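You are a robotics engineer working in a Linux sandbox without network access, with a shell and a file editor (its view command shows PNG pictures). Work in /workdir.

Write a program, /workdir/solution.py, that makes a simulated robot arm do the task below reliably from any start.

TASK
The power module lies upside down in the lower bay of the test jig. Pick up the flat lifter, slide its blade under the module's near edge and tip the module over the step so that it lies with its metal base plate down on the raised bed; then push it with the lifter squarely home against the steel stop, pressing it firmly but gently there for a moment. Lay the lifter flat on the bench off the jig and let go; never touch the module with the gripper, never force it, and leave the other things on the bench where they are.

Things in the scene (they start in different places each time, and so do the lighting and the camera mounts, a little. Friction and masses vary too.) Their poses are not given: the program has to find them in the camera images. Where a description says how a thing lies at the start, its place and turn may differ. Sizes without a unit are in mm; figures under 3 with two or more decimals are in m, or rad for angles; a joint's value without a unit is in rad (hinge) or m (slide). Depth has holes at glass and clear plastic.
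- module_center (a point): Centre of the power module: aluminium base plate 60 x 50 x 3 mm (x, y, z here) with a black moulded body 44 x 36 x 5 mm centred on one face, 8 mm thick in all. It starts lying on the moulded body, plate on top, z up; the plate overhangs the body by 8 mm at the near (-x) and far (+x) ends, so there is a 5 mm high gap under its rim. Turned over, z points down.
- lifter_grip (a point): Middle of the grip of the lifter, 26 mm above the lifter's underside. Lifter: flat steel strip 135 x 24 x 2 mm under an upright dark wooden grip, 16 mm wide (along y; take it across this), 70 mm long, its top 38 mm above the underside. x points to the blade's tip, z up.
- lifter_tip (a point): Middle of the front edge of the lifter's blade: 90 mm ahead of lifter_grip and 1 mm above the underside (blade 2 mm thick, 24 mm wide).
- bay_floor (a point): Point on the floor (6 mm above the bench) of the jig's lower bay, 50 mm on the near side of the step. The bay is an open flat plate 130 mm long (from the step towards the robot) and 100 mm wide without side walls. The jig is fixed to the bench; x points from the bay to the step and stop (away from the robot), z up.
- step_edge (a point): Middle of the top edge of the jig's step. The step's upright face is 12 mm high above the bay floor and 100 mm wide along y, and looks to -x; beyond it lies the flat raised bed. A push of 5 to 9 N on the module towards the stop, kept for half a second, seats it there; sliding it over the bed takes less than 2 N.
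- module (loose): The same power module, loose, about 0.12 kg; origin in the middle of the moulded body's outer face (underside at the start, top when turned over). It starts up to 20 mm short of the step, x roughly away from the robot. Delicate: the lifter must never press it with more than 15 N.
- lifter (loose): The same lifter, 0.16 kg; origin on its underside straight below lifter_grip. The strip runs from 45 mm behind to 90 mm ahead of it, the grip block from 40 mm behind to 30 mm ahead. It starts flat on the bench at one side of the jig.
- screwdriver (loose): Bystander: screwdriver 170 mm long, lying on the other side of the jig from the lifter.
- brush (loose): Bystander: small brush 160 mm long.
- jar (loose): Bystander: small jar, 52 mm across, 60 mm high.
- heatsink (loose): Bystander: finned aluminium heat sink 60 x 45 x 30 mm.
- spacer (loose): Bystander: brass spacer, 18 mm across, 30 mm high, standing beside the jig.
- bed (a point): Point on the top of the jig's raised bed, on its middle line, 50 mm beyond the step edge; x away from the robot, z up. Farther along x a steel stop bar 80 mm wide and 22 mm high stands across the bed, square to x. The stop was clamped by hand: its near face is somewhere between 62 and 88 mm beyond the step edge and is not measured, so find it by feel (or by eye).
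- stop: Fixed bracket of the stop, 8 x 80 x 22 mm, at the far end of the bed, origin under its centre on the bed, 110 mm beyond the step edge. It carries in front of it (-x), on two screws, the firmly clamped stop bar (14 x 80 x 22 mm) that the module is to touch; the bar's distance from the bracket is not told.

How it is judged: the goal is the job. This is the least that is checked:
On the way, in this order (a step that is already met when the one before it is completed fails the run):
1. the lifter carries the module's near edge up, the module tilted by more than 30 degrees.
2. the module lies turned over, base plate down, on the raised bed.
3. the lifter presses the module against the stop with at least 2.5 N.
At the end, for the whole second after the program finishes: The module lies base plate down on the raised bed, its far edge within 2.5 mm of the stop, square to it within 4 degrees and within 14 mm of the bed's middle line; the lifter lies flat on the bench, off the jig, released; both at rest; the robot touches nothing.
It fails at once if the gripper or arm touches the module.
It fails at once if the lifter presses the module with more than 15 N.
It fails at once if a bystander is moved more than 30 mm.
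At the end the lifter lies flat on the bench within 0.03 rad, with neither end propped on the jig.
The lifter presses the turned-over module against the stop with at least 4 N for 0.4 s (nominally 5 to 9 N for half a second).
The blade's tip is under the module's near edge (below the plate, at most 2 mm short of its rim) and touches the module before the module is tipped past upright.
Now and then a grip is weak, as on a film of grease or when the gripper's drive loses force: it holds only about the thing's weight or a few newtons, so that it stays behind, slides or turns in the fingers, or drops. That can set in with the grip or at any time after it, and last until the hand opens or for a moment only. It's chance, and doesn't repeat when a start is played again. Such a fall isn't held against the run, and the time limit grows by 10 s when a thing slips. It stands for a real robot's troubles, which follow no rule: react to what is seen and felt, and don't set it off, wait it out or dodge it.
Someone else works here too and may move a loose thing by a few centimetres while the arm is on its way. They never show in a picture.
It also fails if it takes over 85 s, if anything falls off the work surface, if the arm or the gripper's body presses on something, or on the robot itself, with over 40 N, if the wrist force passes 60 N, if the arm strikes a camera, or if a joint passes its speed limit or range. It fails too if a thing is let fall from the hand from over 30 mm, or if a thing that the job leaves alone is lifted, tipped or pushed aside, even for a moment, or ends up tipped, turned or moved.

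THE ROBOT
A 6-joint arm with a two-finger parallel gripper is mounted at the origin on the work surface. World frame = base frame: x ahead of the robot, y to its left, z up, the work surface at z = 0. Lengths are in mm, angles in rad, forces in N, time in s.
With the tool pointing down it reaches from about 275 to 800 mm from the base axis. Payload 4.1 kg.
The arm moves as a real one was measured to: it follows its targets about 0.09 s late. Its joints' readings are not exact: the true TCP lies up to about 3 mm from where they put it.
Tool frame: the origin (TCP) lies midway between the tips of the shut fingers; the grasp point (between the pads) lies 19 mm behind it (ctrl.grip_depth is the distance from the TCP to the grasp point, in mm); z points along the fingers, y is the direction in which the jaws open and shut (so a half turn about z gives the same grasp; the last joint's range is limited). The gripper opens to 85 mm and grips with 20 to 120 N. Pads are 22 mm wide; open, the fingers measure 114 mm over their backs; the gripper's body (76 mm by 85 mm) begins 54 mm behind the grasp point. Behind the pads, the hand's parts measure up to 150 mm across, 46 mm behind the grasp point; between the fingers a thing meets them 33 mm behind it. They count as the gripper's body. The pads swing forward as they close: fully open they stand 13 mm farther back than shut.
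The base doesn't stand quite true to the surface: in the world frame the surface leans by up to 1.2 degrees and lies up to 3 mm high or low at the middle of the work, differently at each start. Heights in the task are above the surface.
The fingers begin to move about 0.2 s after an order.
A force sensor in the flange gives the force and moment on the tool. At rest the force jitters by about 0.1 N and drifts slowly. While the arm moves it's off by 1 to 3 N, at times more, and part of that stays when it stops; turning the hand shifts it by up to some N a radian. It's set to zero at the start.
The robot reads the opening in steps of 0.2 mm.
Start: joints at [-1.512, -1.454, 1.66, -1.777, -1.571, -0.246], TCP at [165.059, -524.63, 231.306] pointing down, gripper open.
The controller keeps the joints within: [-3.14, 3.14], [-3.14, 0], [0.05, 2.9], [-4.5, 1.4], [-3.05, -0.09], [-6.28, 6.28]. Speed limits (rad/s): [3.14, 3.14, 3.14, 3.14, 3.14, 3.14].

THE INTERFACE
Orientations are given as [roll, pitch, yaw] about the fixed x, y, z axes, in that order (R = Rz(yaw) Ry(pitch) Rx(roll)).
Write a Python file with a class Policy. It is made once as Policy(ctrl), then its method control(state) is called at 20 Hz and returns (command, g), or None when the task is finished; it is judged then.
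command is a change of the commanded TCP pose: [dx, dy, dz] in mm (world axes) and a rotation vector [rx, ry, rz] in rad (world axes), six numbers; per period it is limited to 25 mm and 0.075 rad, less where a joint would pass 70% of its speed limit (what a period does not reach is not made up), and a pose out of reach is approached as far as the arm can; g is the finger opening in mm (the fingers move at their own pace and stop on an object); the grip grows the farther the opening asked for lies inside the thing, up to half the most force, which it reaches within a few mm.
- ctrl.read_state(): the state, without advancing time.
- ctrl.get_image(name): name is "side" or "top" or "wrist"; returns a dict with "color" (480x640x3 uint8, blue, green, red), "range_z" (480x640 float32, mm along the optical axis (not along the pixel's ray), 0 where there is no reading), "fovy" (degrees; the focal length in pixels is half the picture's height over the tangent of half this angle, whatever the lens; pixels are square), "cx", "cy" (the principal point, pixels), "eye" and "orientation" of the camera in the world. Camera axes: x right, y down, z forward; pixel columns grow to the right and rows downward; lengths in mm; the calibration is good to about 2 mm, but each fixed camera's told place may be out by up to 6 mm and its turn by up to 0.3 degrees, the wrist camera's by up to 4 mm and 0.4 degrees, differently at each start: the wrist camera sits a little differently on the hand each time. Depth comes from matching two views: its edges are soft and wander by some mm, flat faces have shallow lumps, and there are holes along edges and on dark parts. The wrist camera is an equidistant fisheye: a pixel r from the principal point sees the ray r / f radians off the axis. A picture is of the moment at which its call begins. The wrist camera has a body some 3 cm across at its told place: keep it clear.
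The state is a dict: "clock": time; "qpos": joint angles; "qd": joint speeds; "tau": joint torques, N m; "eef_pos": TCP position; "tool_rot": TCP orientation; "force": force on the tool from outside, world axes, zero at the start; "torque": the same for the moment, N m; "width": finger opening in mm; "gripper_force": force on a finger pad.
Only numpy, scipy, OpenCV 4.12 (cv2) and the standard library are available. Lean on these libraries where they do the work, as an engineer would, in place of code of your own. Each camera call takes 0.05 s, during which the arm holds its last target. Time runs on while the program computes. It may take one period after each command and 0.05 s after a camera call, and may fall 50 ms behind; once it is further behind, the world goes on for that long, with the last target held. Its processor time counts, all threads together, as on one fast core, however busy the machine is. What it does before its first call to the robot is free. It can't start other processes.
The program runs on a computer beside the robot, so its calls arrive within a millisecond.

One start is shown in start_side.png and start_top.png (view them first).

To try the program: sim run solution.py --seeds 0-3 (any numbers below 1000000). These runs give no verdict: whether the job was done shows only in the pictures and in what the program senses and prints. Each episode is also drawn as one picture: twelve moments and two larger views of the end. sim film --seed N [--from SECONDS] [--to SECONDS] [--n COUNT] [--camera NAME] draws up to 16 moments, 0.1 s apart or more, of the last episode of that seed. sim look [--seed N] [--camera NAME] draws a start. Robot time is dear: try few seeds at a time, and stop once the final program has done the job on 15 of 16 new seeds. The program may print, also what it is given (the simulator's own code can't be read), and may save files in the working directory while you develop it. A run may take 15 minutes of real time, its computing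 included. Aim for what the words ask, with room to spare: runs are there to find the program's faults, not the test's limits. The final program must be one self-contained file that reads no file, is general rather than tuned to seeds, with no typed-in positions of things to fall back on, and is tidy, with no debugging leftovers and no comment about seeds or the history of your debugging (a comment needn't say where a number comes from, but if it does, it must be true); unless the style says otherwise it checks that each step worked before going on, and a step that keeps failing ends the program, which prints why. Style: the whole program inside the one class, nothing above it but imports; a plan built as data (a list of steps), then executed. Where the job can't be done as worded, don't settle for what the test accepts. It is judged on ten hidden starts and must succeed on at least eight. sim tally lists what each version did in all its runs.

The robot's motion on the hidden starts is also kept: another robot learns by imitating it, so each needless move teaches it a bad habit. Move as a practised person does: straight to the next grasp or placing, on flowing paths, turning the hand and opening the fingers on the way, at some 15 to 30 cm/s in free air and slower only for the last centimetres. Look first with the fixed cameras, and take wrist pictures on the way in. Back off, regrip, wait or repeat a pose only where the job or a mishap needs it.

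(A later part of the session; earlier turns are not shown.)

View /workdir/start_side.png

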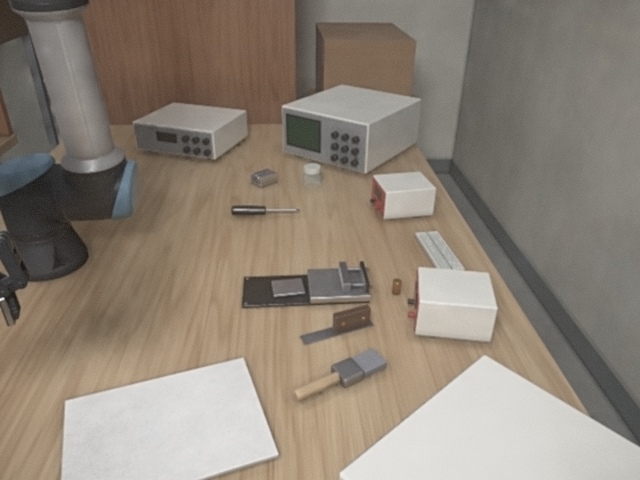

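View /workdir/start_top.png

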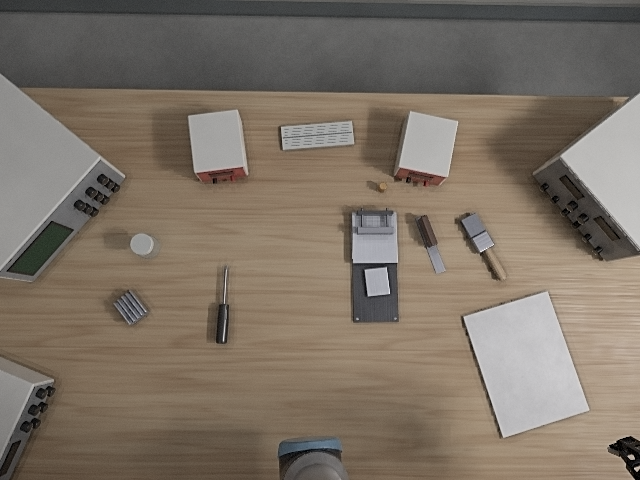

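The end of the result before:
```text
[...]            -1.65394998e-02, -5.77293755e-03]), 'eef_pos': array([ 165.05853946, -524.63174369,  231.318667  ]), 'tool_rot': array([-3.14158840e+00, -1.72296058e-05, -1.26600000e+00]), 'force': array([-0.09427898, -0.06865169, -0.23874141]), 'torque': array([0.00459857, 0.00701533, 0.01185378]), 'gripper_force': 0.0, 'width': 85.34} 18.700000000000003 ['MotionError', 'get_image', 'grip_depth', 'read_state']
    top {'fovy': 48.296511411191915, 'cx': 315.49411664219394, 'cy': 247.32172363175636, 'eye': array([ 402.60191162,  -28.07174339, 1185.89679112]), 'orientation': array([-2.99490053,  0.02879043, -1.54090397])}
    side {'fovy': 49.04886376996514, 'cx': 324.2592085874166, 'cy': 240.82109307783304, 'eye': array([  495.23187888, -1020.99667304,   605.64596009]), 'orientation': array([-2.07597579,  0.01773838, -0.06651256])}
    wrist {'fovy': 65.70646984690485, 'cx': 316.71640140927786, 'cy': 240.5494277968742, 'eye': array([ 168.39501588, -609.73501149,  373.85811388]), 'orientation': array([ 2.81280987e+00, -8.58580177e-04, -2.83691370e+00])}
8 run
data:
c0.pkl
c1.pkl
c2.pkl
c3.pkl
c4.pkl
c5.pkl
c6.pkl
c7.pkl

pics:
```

```bash
cd /workdir; cat > ut.py <<'E'
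import numpy as np, cv2, pickle
from scipy.spatial.transform import Rotation as Ro
def cloud(im,fish=False):
    f=240/np.tan(np.radians(im['fovy'])/2)
    v,u=np.mgrid[:480,:640]
    x=(u-im['cx'])/f;y=(v-im['cy'])/f
    if fish:
        r=np.hypot(x,y)+1e-9;k=np.tan(r)/r;x=x*k;y=y*k
    z=im['range_z']
    P=np.stack([x*z,y*z,z],-1)@Ro.from_euler('xyz',im['orientation']).as_matrix().T+im['eye']
    P[z<=0]=np.nan
    return P
def cm(h,a,b):
    o=cv2.applyColorMap(np.clip((np.nan_to_num(h)-a)/(b-a)*255,0,255).astype(np.uint8),cv2.COLORMAP_TURBO);o[np.isnan(h)]=0;return o
E
python3 -c "
from ut import *
A=[];B=[]
for k in range(8):
    d=pickle.load(open(f'data/c{k}.pkl','rb'))
    A.append(d['top']['color'][100:420,80:560]);B.append(cm(cloud(d['top'])[...,2],-15,50)[100:420,80:560])
cv2.imwrite('a.png',np.vstack([np.hstack(A[i:i+3]) if i<6 else np.hstack(A[6:]+[A[0]*0]) for i in (0,3,6)]))
cv2.imwrite('b.png',np.vstack([np.hstack(B[i:i+3]) if i<6 else np.hstack(B[6:]+[A[0]*0]) for i in (0,3,6)]))
cv2.imwrite('c.png',np.hstack([d['wrist']['color'],cm(cloud(d['wrist'],1)[...,2],-15,50)]))
"
```

View /workdir/a.png

View /workdir/b.png

View /workdir/c.png

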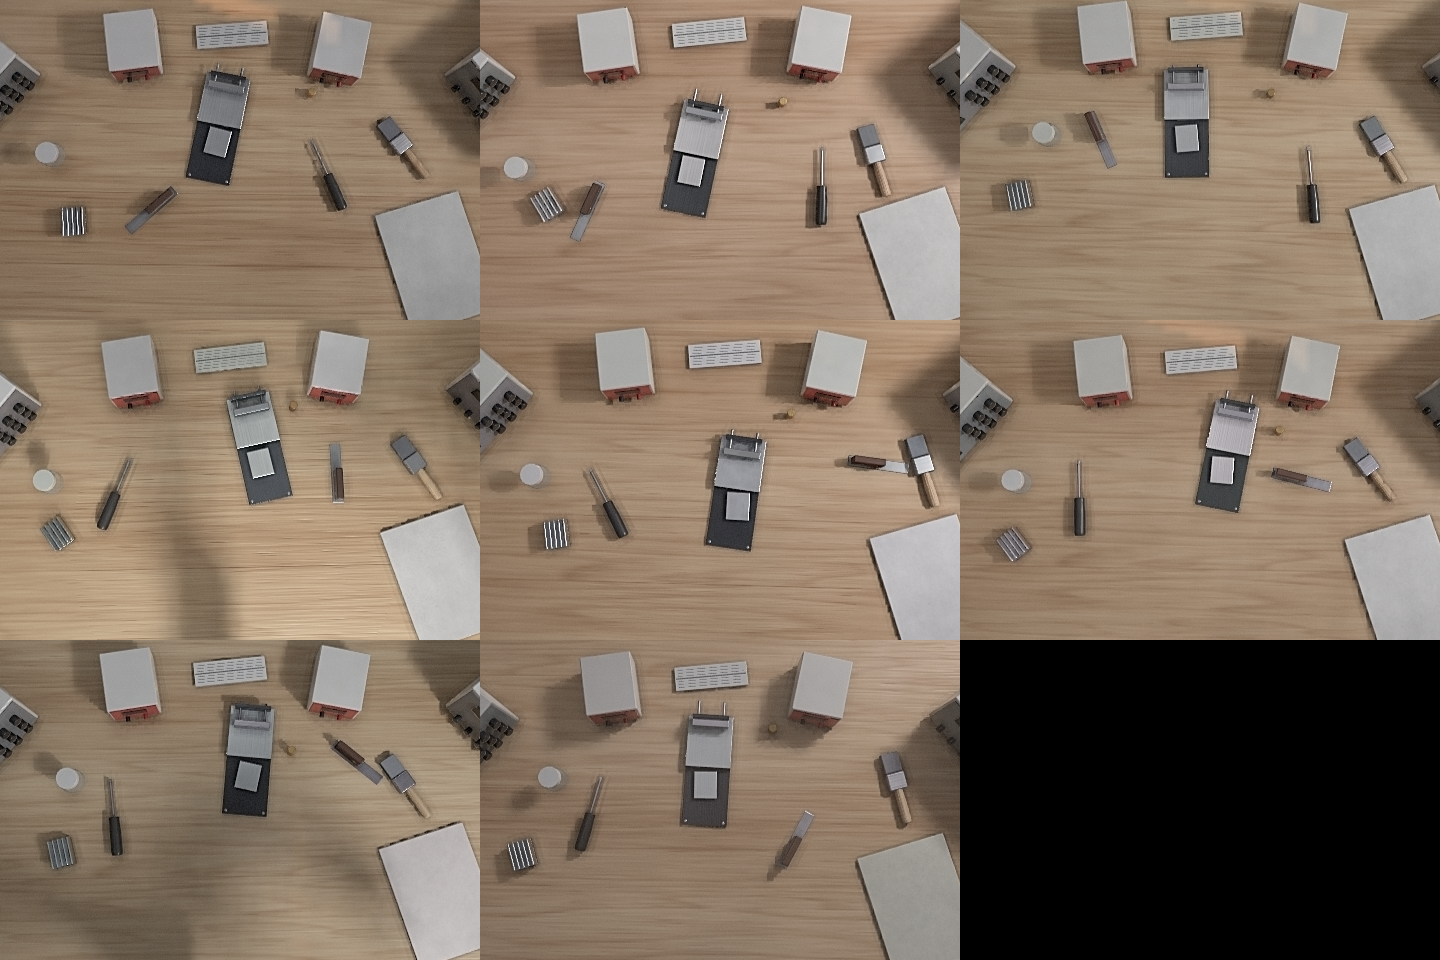

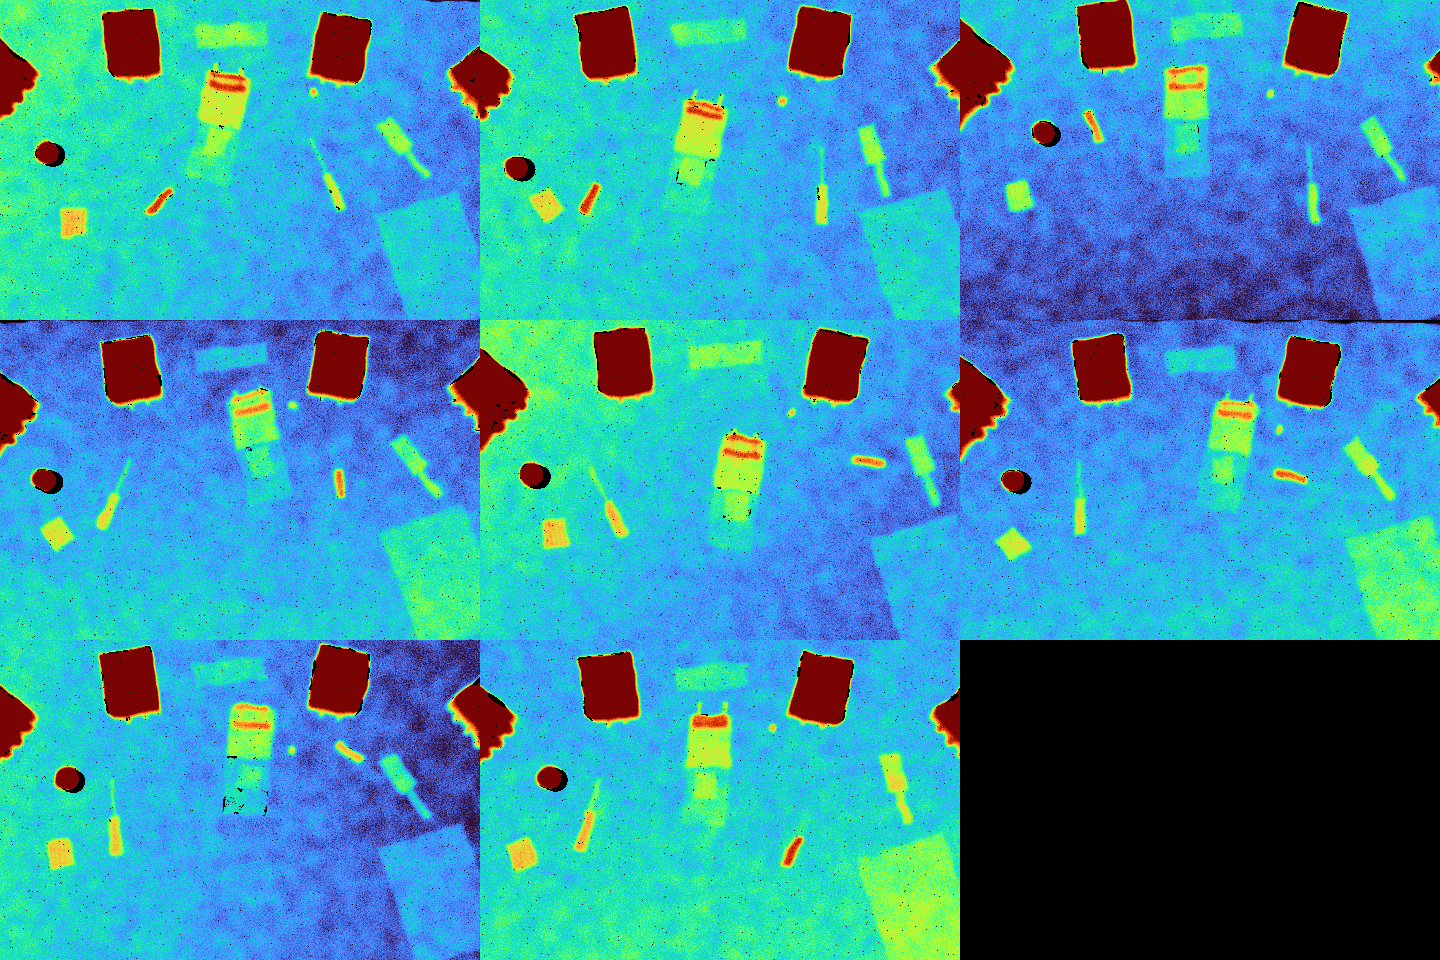

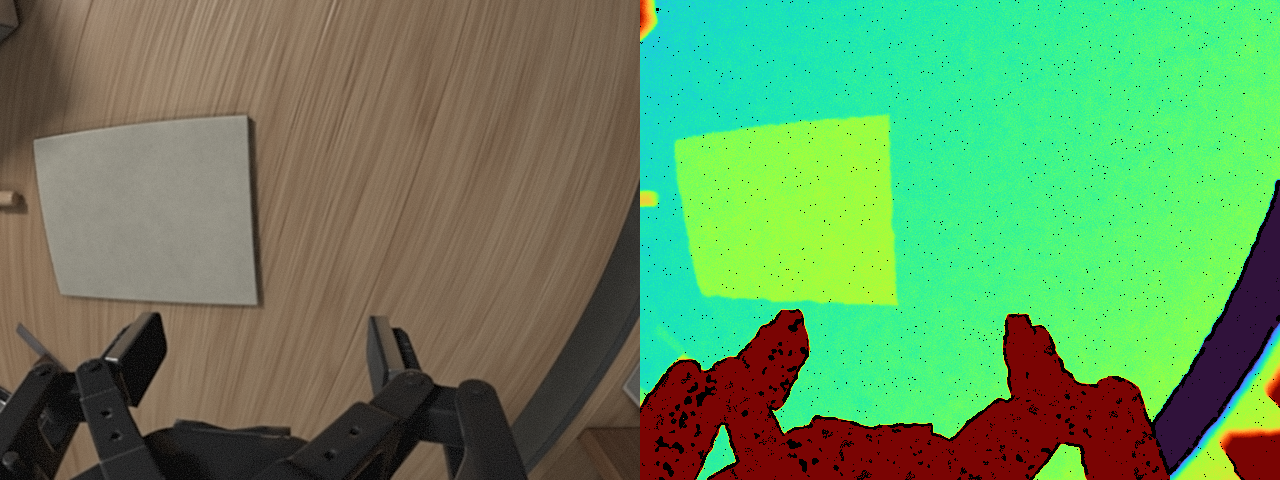

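```bash
cd /workdir; cat > t1.py <<'E'
from ut import *
import time
A=[];B=[]
for k in range(8):
    d=pickle.load(open(f'data/c{k}.pkl','rb'));im=d['top']
    t=time.process_time()
    P=cloud(im);Q=P[::4,::4].reshape(-1,3);Q=Q[(Q[:,0]>200)&(Q[:,0]<800)&(abs(Q[:,1])<500)&(abs(Q[:,2])<25)]
    M=np.c_[Q[:,:2],np.ones(len(Q))];keep=np.ones(len(Q),bool)
    for tol in (8,5,4,3,3):
        c=np.linalg.lstsq(M[keep],Q[keep,2],rcond=None)[0];keep=abs(M@c-Q[:,2])<tol
    h=P[...,2]-P[...,:2]@c[:2]-c[2]
    ok=np.isfinite(h);p=P[ok];hh=h[ok];col=im['color'][ok]
    i=np.round((p[:,0]-250)/2.5).astype(int);j=np.round((p[:,1]+450)/2.5).astype(int);m=(i>=0)&(i<220)&(j>=0)&(j<360)
    idx=(i*360+j)[m]
    bl=lambda w:cv2.GaussianBlur(np.bincount(idx,w,220*360).reshape(220,360),(0,0),.6)
    n=bl(None if 0 else np.ones(len(idx)))+1e-6
    H=bl(hh[m])/n;C=np.stack([bl(col[m][:,q])/n for q in range(3)],-1)
    print(k,c,time.process_time()-t)
    A.append(C[::-1,::-1].astype(np.uint8));B.append(cm(H,-3,45)[::-1,::-1])
o=np.vstack([np.hstack([A[i],B[i],A[i+1],B[i+1]]) for i in (0,2,4,6)])
cv2.imwrite('a.png',cv2.resize(o,None,fx=1.3,fy=1.3))
E
python3 t1.py
```

View /workdir/a.png

```text
0 [ 0.00568291  0.0132184  -0.26884735] 0.12819864000000003
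1 [-1.17394986e-03  1.19090443e-02  2.45051138e+00] 0.06951632299999999
2 [ 1.85580908e-02  2.01127621e-03 -1.46277608e+01] 0.05840963899999996
3 [-1.84028909e-02  3.01021689e-03  8.31164649e+00] 0.04841746499999999
4 [ 0.01196463  0.01445008 -5.09142308] 0.06128199600000017
5 [-1.44860775e-02 -4.74320305e-03  6.98838431e+00] 0.0531605369999999
6 [-8.99448416e-04  1.66864359e-02 -1.34345506e+00] 0.0535881589999998
7 [-1.42148283e-02 -1.44967875e-03  1.19409725e+01] 0.05753302699999985
```

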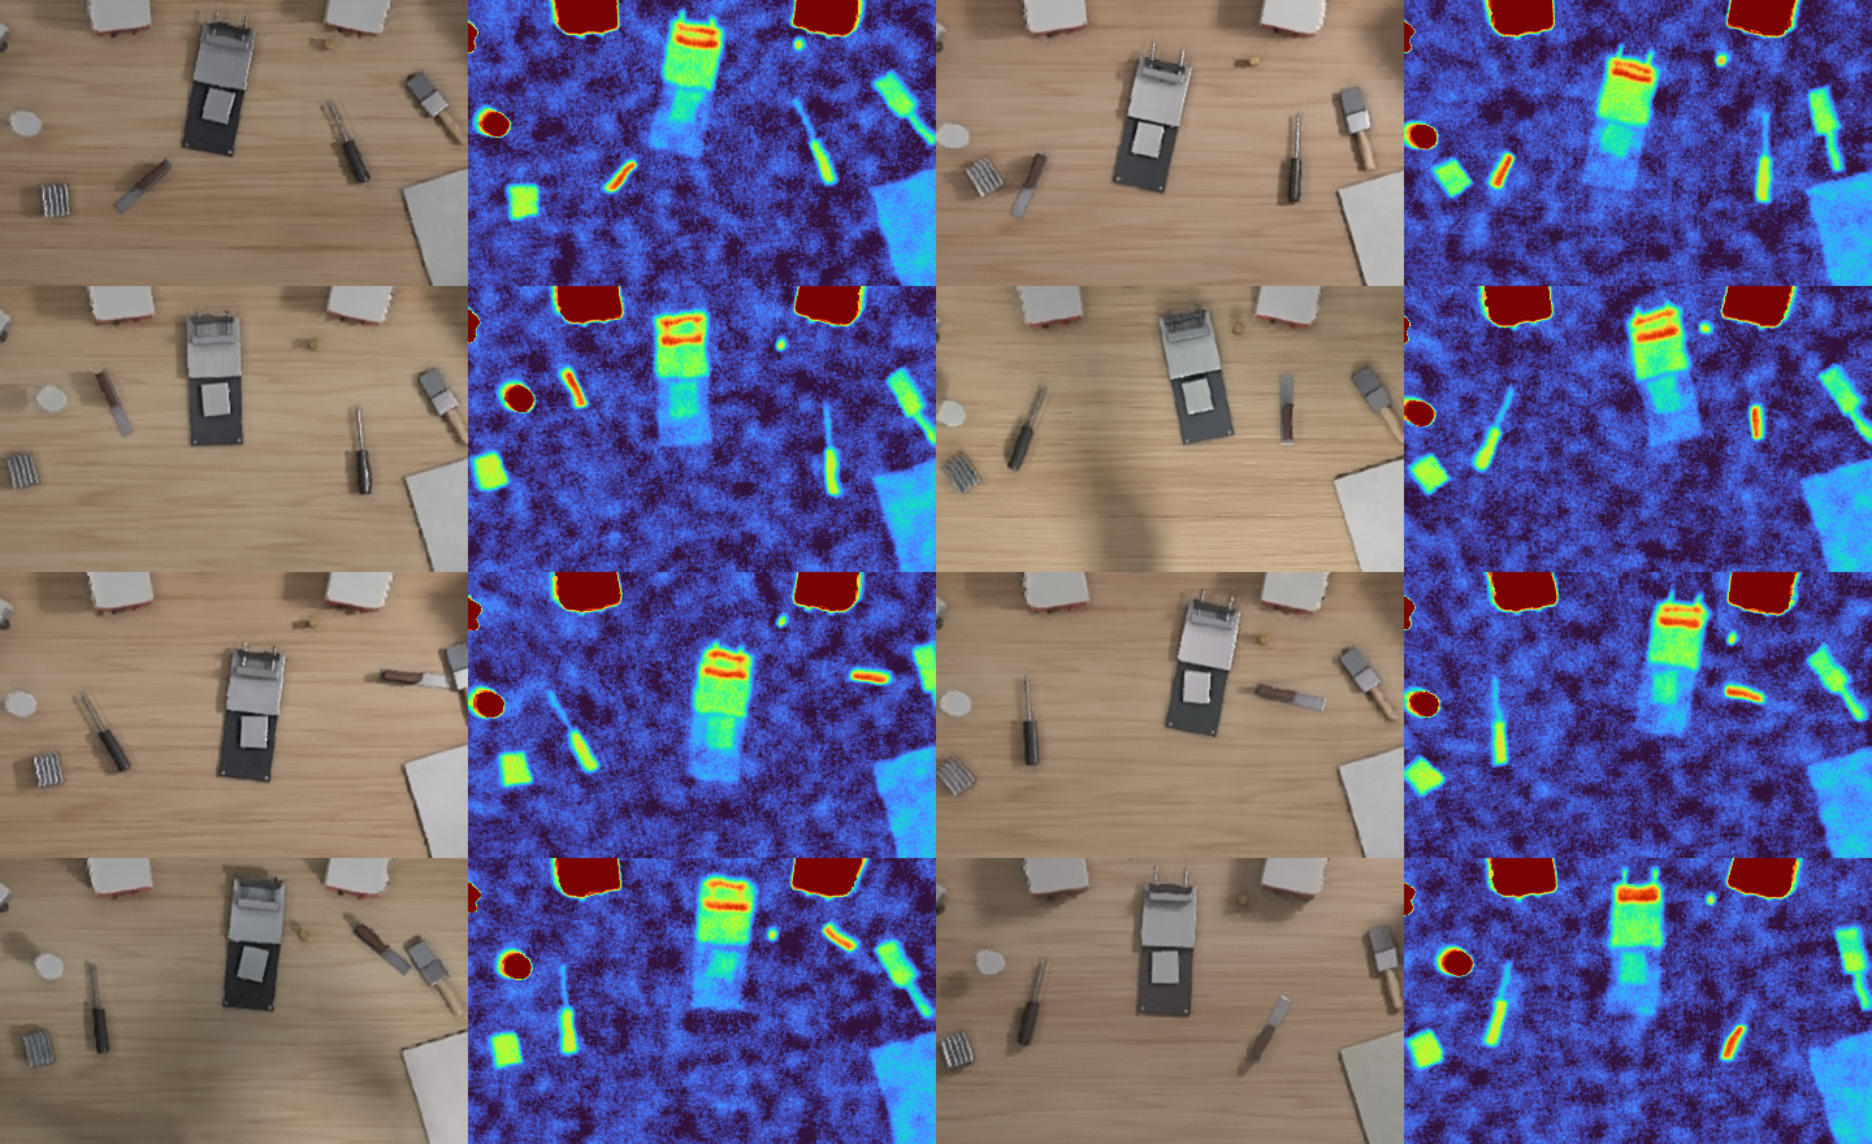

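```bash
cd /workdir; mkdir -p log; cat > ex1.py <<'E'
import numpy as np, cv2, pickle, os, sys
sys.path.insert(0,'/workdir')
from scipy.spatial.transform import Rotation as Ro
from scipy import ndimage as ni
def cloud(im):
    f=240/np.tan(np.radians(im['fovy'])/2)
    v,u=np.mgrid[:480,:640]
    x=(u-im['cx'])/f;y=(v-im['cy'])/f
    z=im['range_z']
    P=np.stack([x*z,y*z,z],-1)@Ro.from_euler('xyz',im['orientation']).as_matrix().T+im['eye']
    P[z<=0]=np.nan
    return P
def top(im):
    P=cloud(im);Q=P[::4,::4].reshape(-1,3);Q=Q[(Q[:,0]>200)&(Q[:,0]<800)&(abs(Q[:,1])<500)&(abs(Q[:,2])<25)]
    M=np.c_[Q[:,:2],np.ones(len(Q))];keep=np.ones(len(Q),bool)
    for tol in (8,5,4,3,3):
        c=np.linalg.lstsq(M[keep],Q[keep,2],rcond=None)[0];keep=abs(M@c-Q[:,2])<tol
    n=np.array([-c[0],-c[1],1]);n/=np.linalg.norm(n)
    B=Ro.from_rotvec(np.cross([0,0,1],n)).as_matrix();o=np.array([0,0,c[2]])
    P=(P-o)@B;h=P[...,2]
    ok=np.isfinite(h);p=P[ok];hh=h[ok];col=im['color'][ok]
    i=np.round((p[:,0]-250)/2.5).astype(int);j=np.round((p[:,1]+450)/2.5).astype(int);m=(i>=0)&(i<220)&(j>=0)&(j<360)
    idx=(i*360+j)[m]
    bl=lambda w:cv2.GaussianBlur(np.bincount(idx,w,220*360).reshape(220,360),(0,0),.6)
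    n=bl(np.ones(len(idx)))+1e-6
    H=bl(hh[m])/n;C=np.stack([bl(col[m][:,q])/n for q in range(3)],-1)
    S=(C[...,2]-C[...,0])/(C[...,2]+C[...,0]+1);S/=np.median(S)
    xy=lambda mk:np.argwhere(mk)*2.5+[250,-450]
    L,k=ni.label(ni.binary_opening(S<.5,iterations=3));best=None
    for q in range(1,k+1):
        pts=xy(L==q);r=cv2.minAreaRect(pts.astype(np.float32));e=abs(max(r[1])-248)+abs(min(r[1])-100)
        if best is None or e<best[0]:best=(e,r,pts)
    r=best[1];a=np.radians(r[2])+(np.pi/2 if r[1][1]>r[1][0] else 0);a=(a+np.pi/2)%np.pi-np.pi/2
    u=np.array([np.cos(a),np.sin(a)]);ctr=np.array(r[0]);step=ctr+u*(130-max(r[1])/2)
    L,k=ni.label(H>27);best=None
    for q in range(1,k+1):
        pts=xy(L==q)
        if len(pts)<30 or np.linalg.norm(pts.mean(0)-ctr)<130 and abs((pts.mean(0)-ctr)@[-u[1],u[0]])<50: continue
        r=cv2.minAreaRect(pts.astype(np.float32));e=abs(max(r[1])-66)+abs(min(r[1])-12)+(20 if S[L==q].mean()<.5 else 0)
        if best is None or e<best[0]:best=(e,pts)
    pts=best[1];m=pts.mean(0);d=np.linalg.svd(pts-m)[2][0]
    sm=lambda sg:np.mean([S[tuple(np.round((m+sg*d*t-[250,-450])/2.5).astype(int))] for t in range(50,85,5)])
    if sm(1)>sm(-1):d=-d
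    return B,o,step,a,m+5*d,np.arctan2(d[1],d[0])
class Policy:
    def __init__(s,c):
        s.c=c;s.log=[];s.ims=[];im=c.get_image('top');s.ims.append(('top',im,c.read_state()))
        s.B,s.o,s.step,s.ja,s.l,s.la=top(im);print(s.step,s.ja,s.l,s.la)
        st=c.read_state();s.p=st['eef_pos'].copy();s.R=Ro.from_euler('xyz',st['tool_rot']).as_matrix();s.g=45
        s.q=np.r_[(s.p-s.o)@s.B,st['tool_rot'][2],0];s.gen=s.run();s.tag=''
    def control(s,st):
        s.st=st
        try: next(s.gen)
        except StopIteration:
            pickle.dump((s.log,s.ims,(s.B,s.o,s.step,s.ja,s.l,s.la)),open('/workdir/log/e%d.pkl'%int(s.l[0]),'wb'));return None
        p=s.B@s.q[:3]+s.o;R=s.B@Ro.from_euler('xyz',[np.pi,s.q[4],s.q[3]]).as_matrix()
        d=np.r_[p-s.p,Ro.from_matrix(R@s.R.T).as_rotvec()];s.p,s.R=p,R
        s.log.append((s.tag,st,p,s.q.copy()))
        return d,s.g
    def go(s,q,T,stop=None):
        q0=s.q.copy();n=int(T*20)
        for i in range(1,n+1):
            t=i/n;s.q=q0+(np.array(q)-q0)*(t if stop else t*t*(3-2*t));yield
            if stop and stop():return
    def wait(s,T):
        for i in range(int(T*20)):yield
    def pic(s,n):
        st=s.c.read_state();s.ims.append((n,s.c.get_image('wrist'),st))
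    def run(s):
        s.tag='app';yield from s.go([*s.l,130,s.la,0],4);s.pic('hi')
        yield from s.go([*s.l,60,s.la,0],.8);s.pic('lo')
        yield from s.go([*s.l,13,s.la,0],.8);yield from s.wait(.3);s.pic('at');s.g=5
        s.tag='close';yield from s.wait(1.2);s.pic('held')
        s.tag='lift';yield from s.go([*s.l,80,s.la,0],.8);s.pic('up')
        u=np.array([np.cos(s.ja),np.sin(s.ja)]);P=lambda x,z:[*(s.step+u*(x-90)),z,s.ja,.1]
        s.tag='carry';yield from s.go(P(-95,80),3.4);s.pic('over')
        yield from s.go(P(-95,40),.8);yield from s.wait(.4);s.pic('near')
        f0=s.st['force'].copy()
        s.tag='down';yield from s.go(P(-95,15),5,lambda:s.st['force'][2]-f0[2]>3);yield from s.wait(.5);s.pic('floor')
        s.q[2]+=1.5;z=s.q[2];yield from s.wait(.4);f0=s.st['force'].copy()
        s.tag='fwd';yield from s.go(P(-42,z),8,lambda:(s.st['force']-f0)[:2]@u<-4);yield from s.wait(.5);s.pic('step')
        q=s.q.copy();q[:2]-=u*3;s.tag='back';yield from s.go(q,2);yield from s.wait(.3);q0=s.q.copy();s.tag='arc'
        for th in np.linspace(0,np.radians(115),70):
            s.q=q0+np.r_[u*(55-55*np.cos(th)-3*np.sin(th)),55*np.sin(th),0,0];yield
            if abs(th-1)<.015 or abs(th-1.57)<.015:s.pic('arc')
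        yield from s.wait(.6);s.pic('flipped')
E
sim run ex1.py --seeds 0-1; ls log pics
```

```text
seed 0: ran (30.87 s, 0.07 s of it while the program computed)
  peaks (forces smoothed over 0.04 s; joint_speed as a share of its limit): {'wrist_N': 11.98, 'joint_speed': 0.35}
  printed:
    [566.53144297  32.15193179] -0.22347663287096342 [463.63943182 261.93891992] 2.6764002197764847
seed 1: ran (31.9 s)
  peaks (forces smoothed over 0.04 s; joint_speed as a share of its limit): {'wrist_N': 10.5, 'joint_speed': 0.11}
  printed:
    [629.83130253 -51.28376999] 0.19739556394651792 [ 541.81739722 -227.57473511] 0.0526448588096039
seed 0 drawn, picture: /workdir/pics/film_10_0.png
seed 1 drawn, picture: /workdir/pics/film_10_1.png
2 run
log:
e463.pkl
e541.pkl

pics:
film_10_0.png
film_10_1.png
```

View /workdir/pics/film_10_0.png

```bash
cd /workdir; cat > t2.py <<'E'
from ut import *
import sys
log,ims,(B,o,*_)=pickle.load(open(sys.argv[1],'rb'))
T=[]
for n,im,st in ims[1:]:
    c=im['color'].copy();cv2.putText(c,n,(5,20),0,.7,(0,255,255),2)
    T.append((c,cm(((cloud(im,1)-o)@B)[...,2],-5,60)))
for q in (0,1):
    X=[t[q] for t in T];X+=[X[0]*0]*(-len(X)%3)
    cv2.imwrite('ab'[q]+'.png',np.vstack([np.hstack(X[i:i+3]) for i in range(0,12,3)]))
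print(len(T))
E
python3 t2.py log/e463.pkl
```

View /workdir/a.png

View /workdir/b.png

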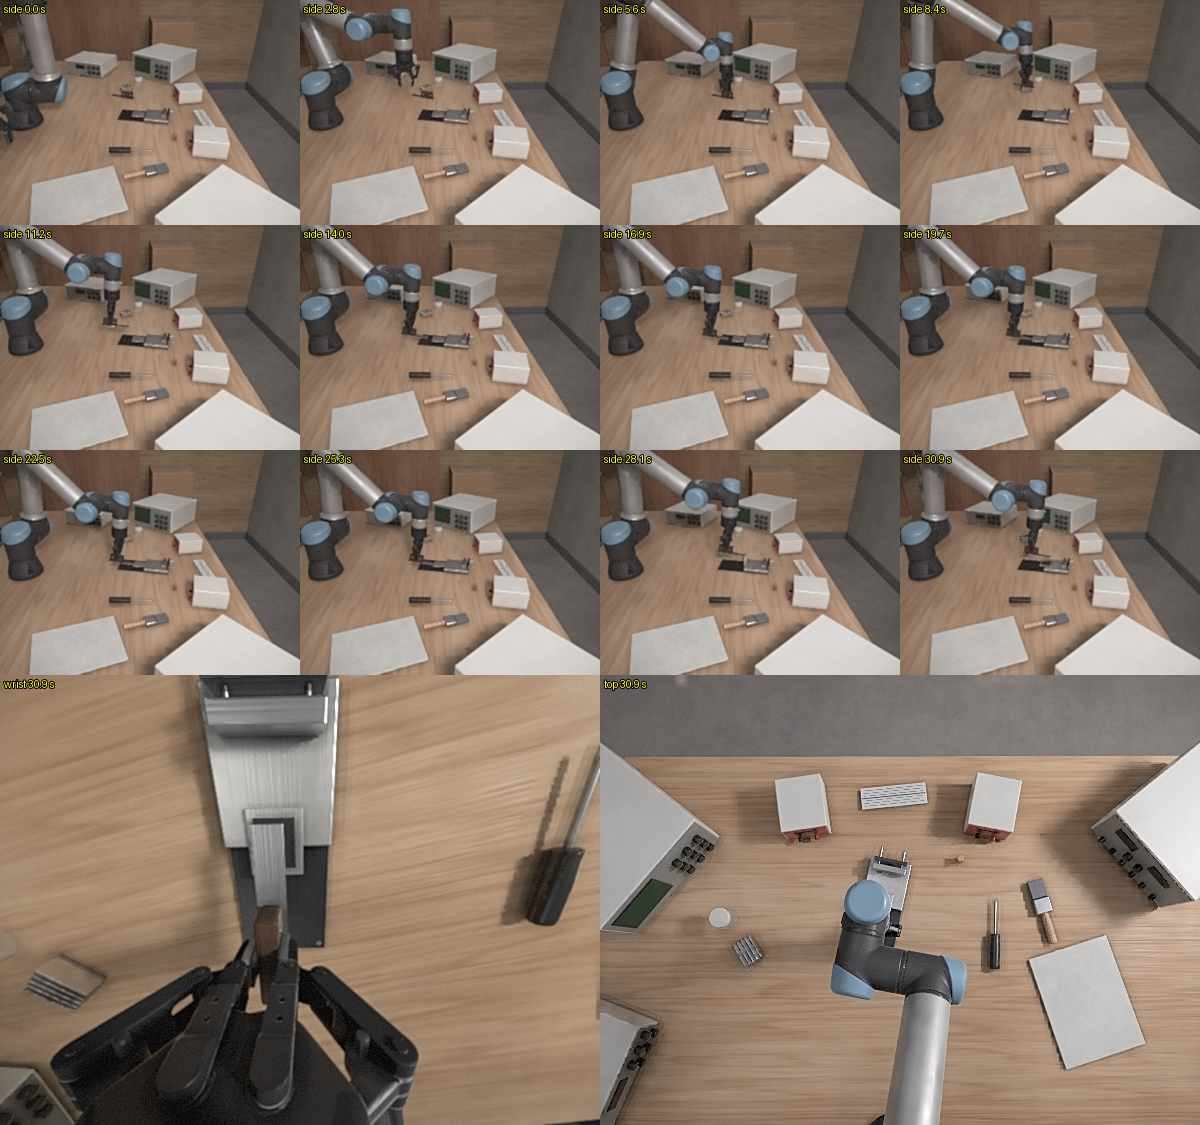

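```text
12
```

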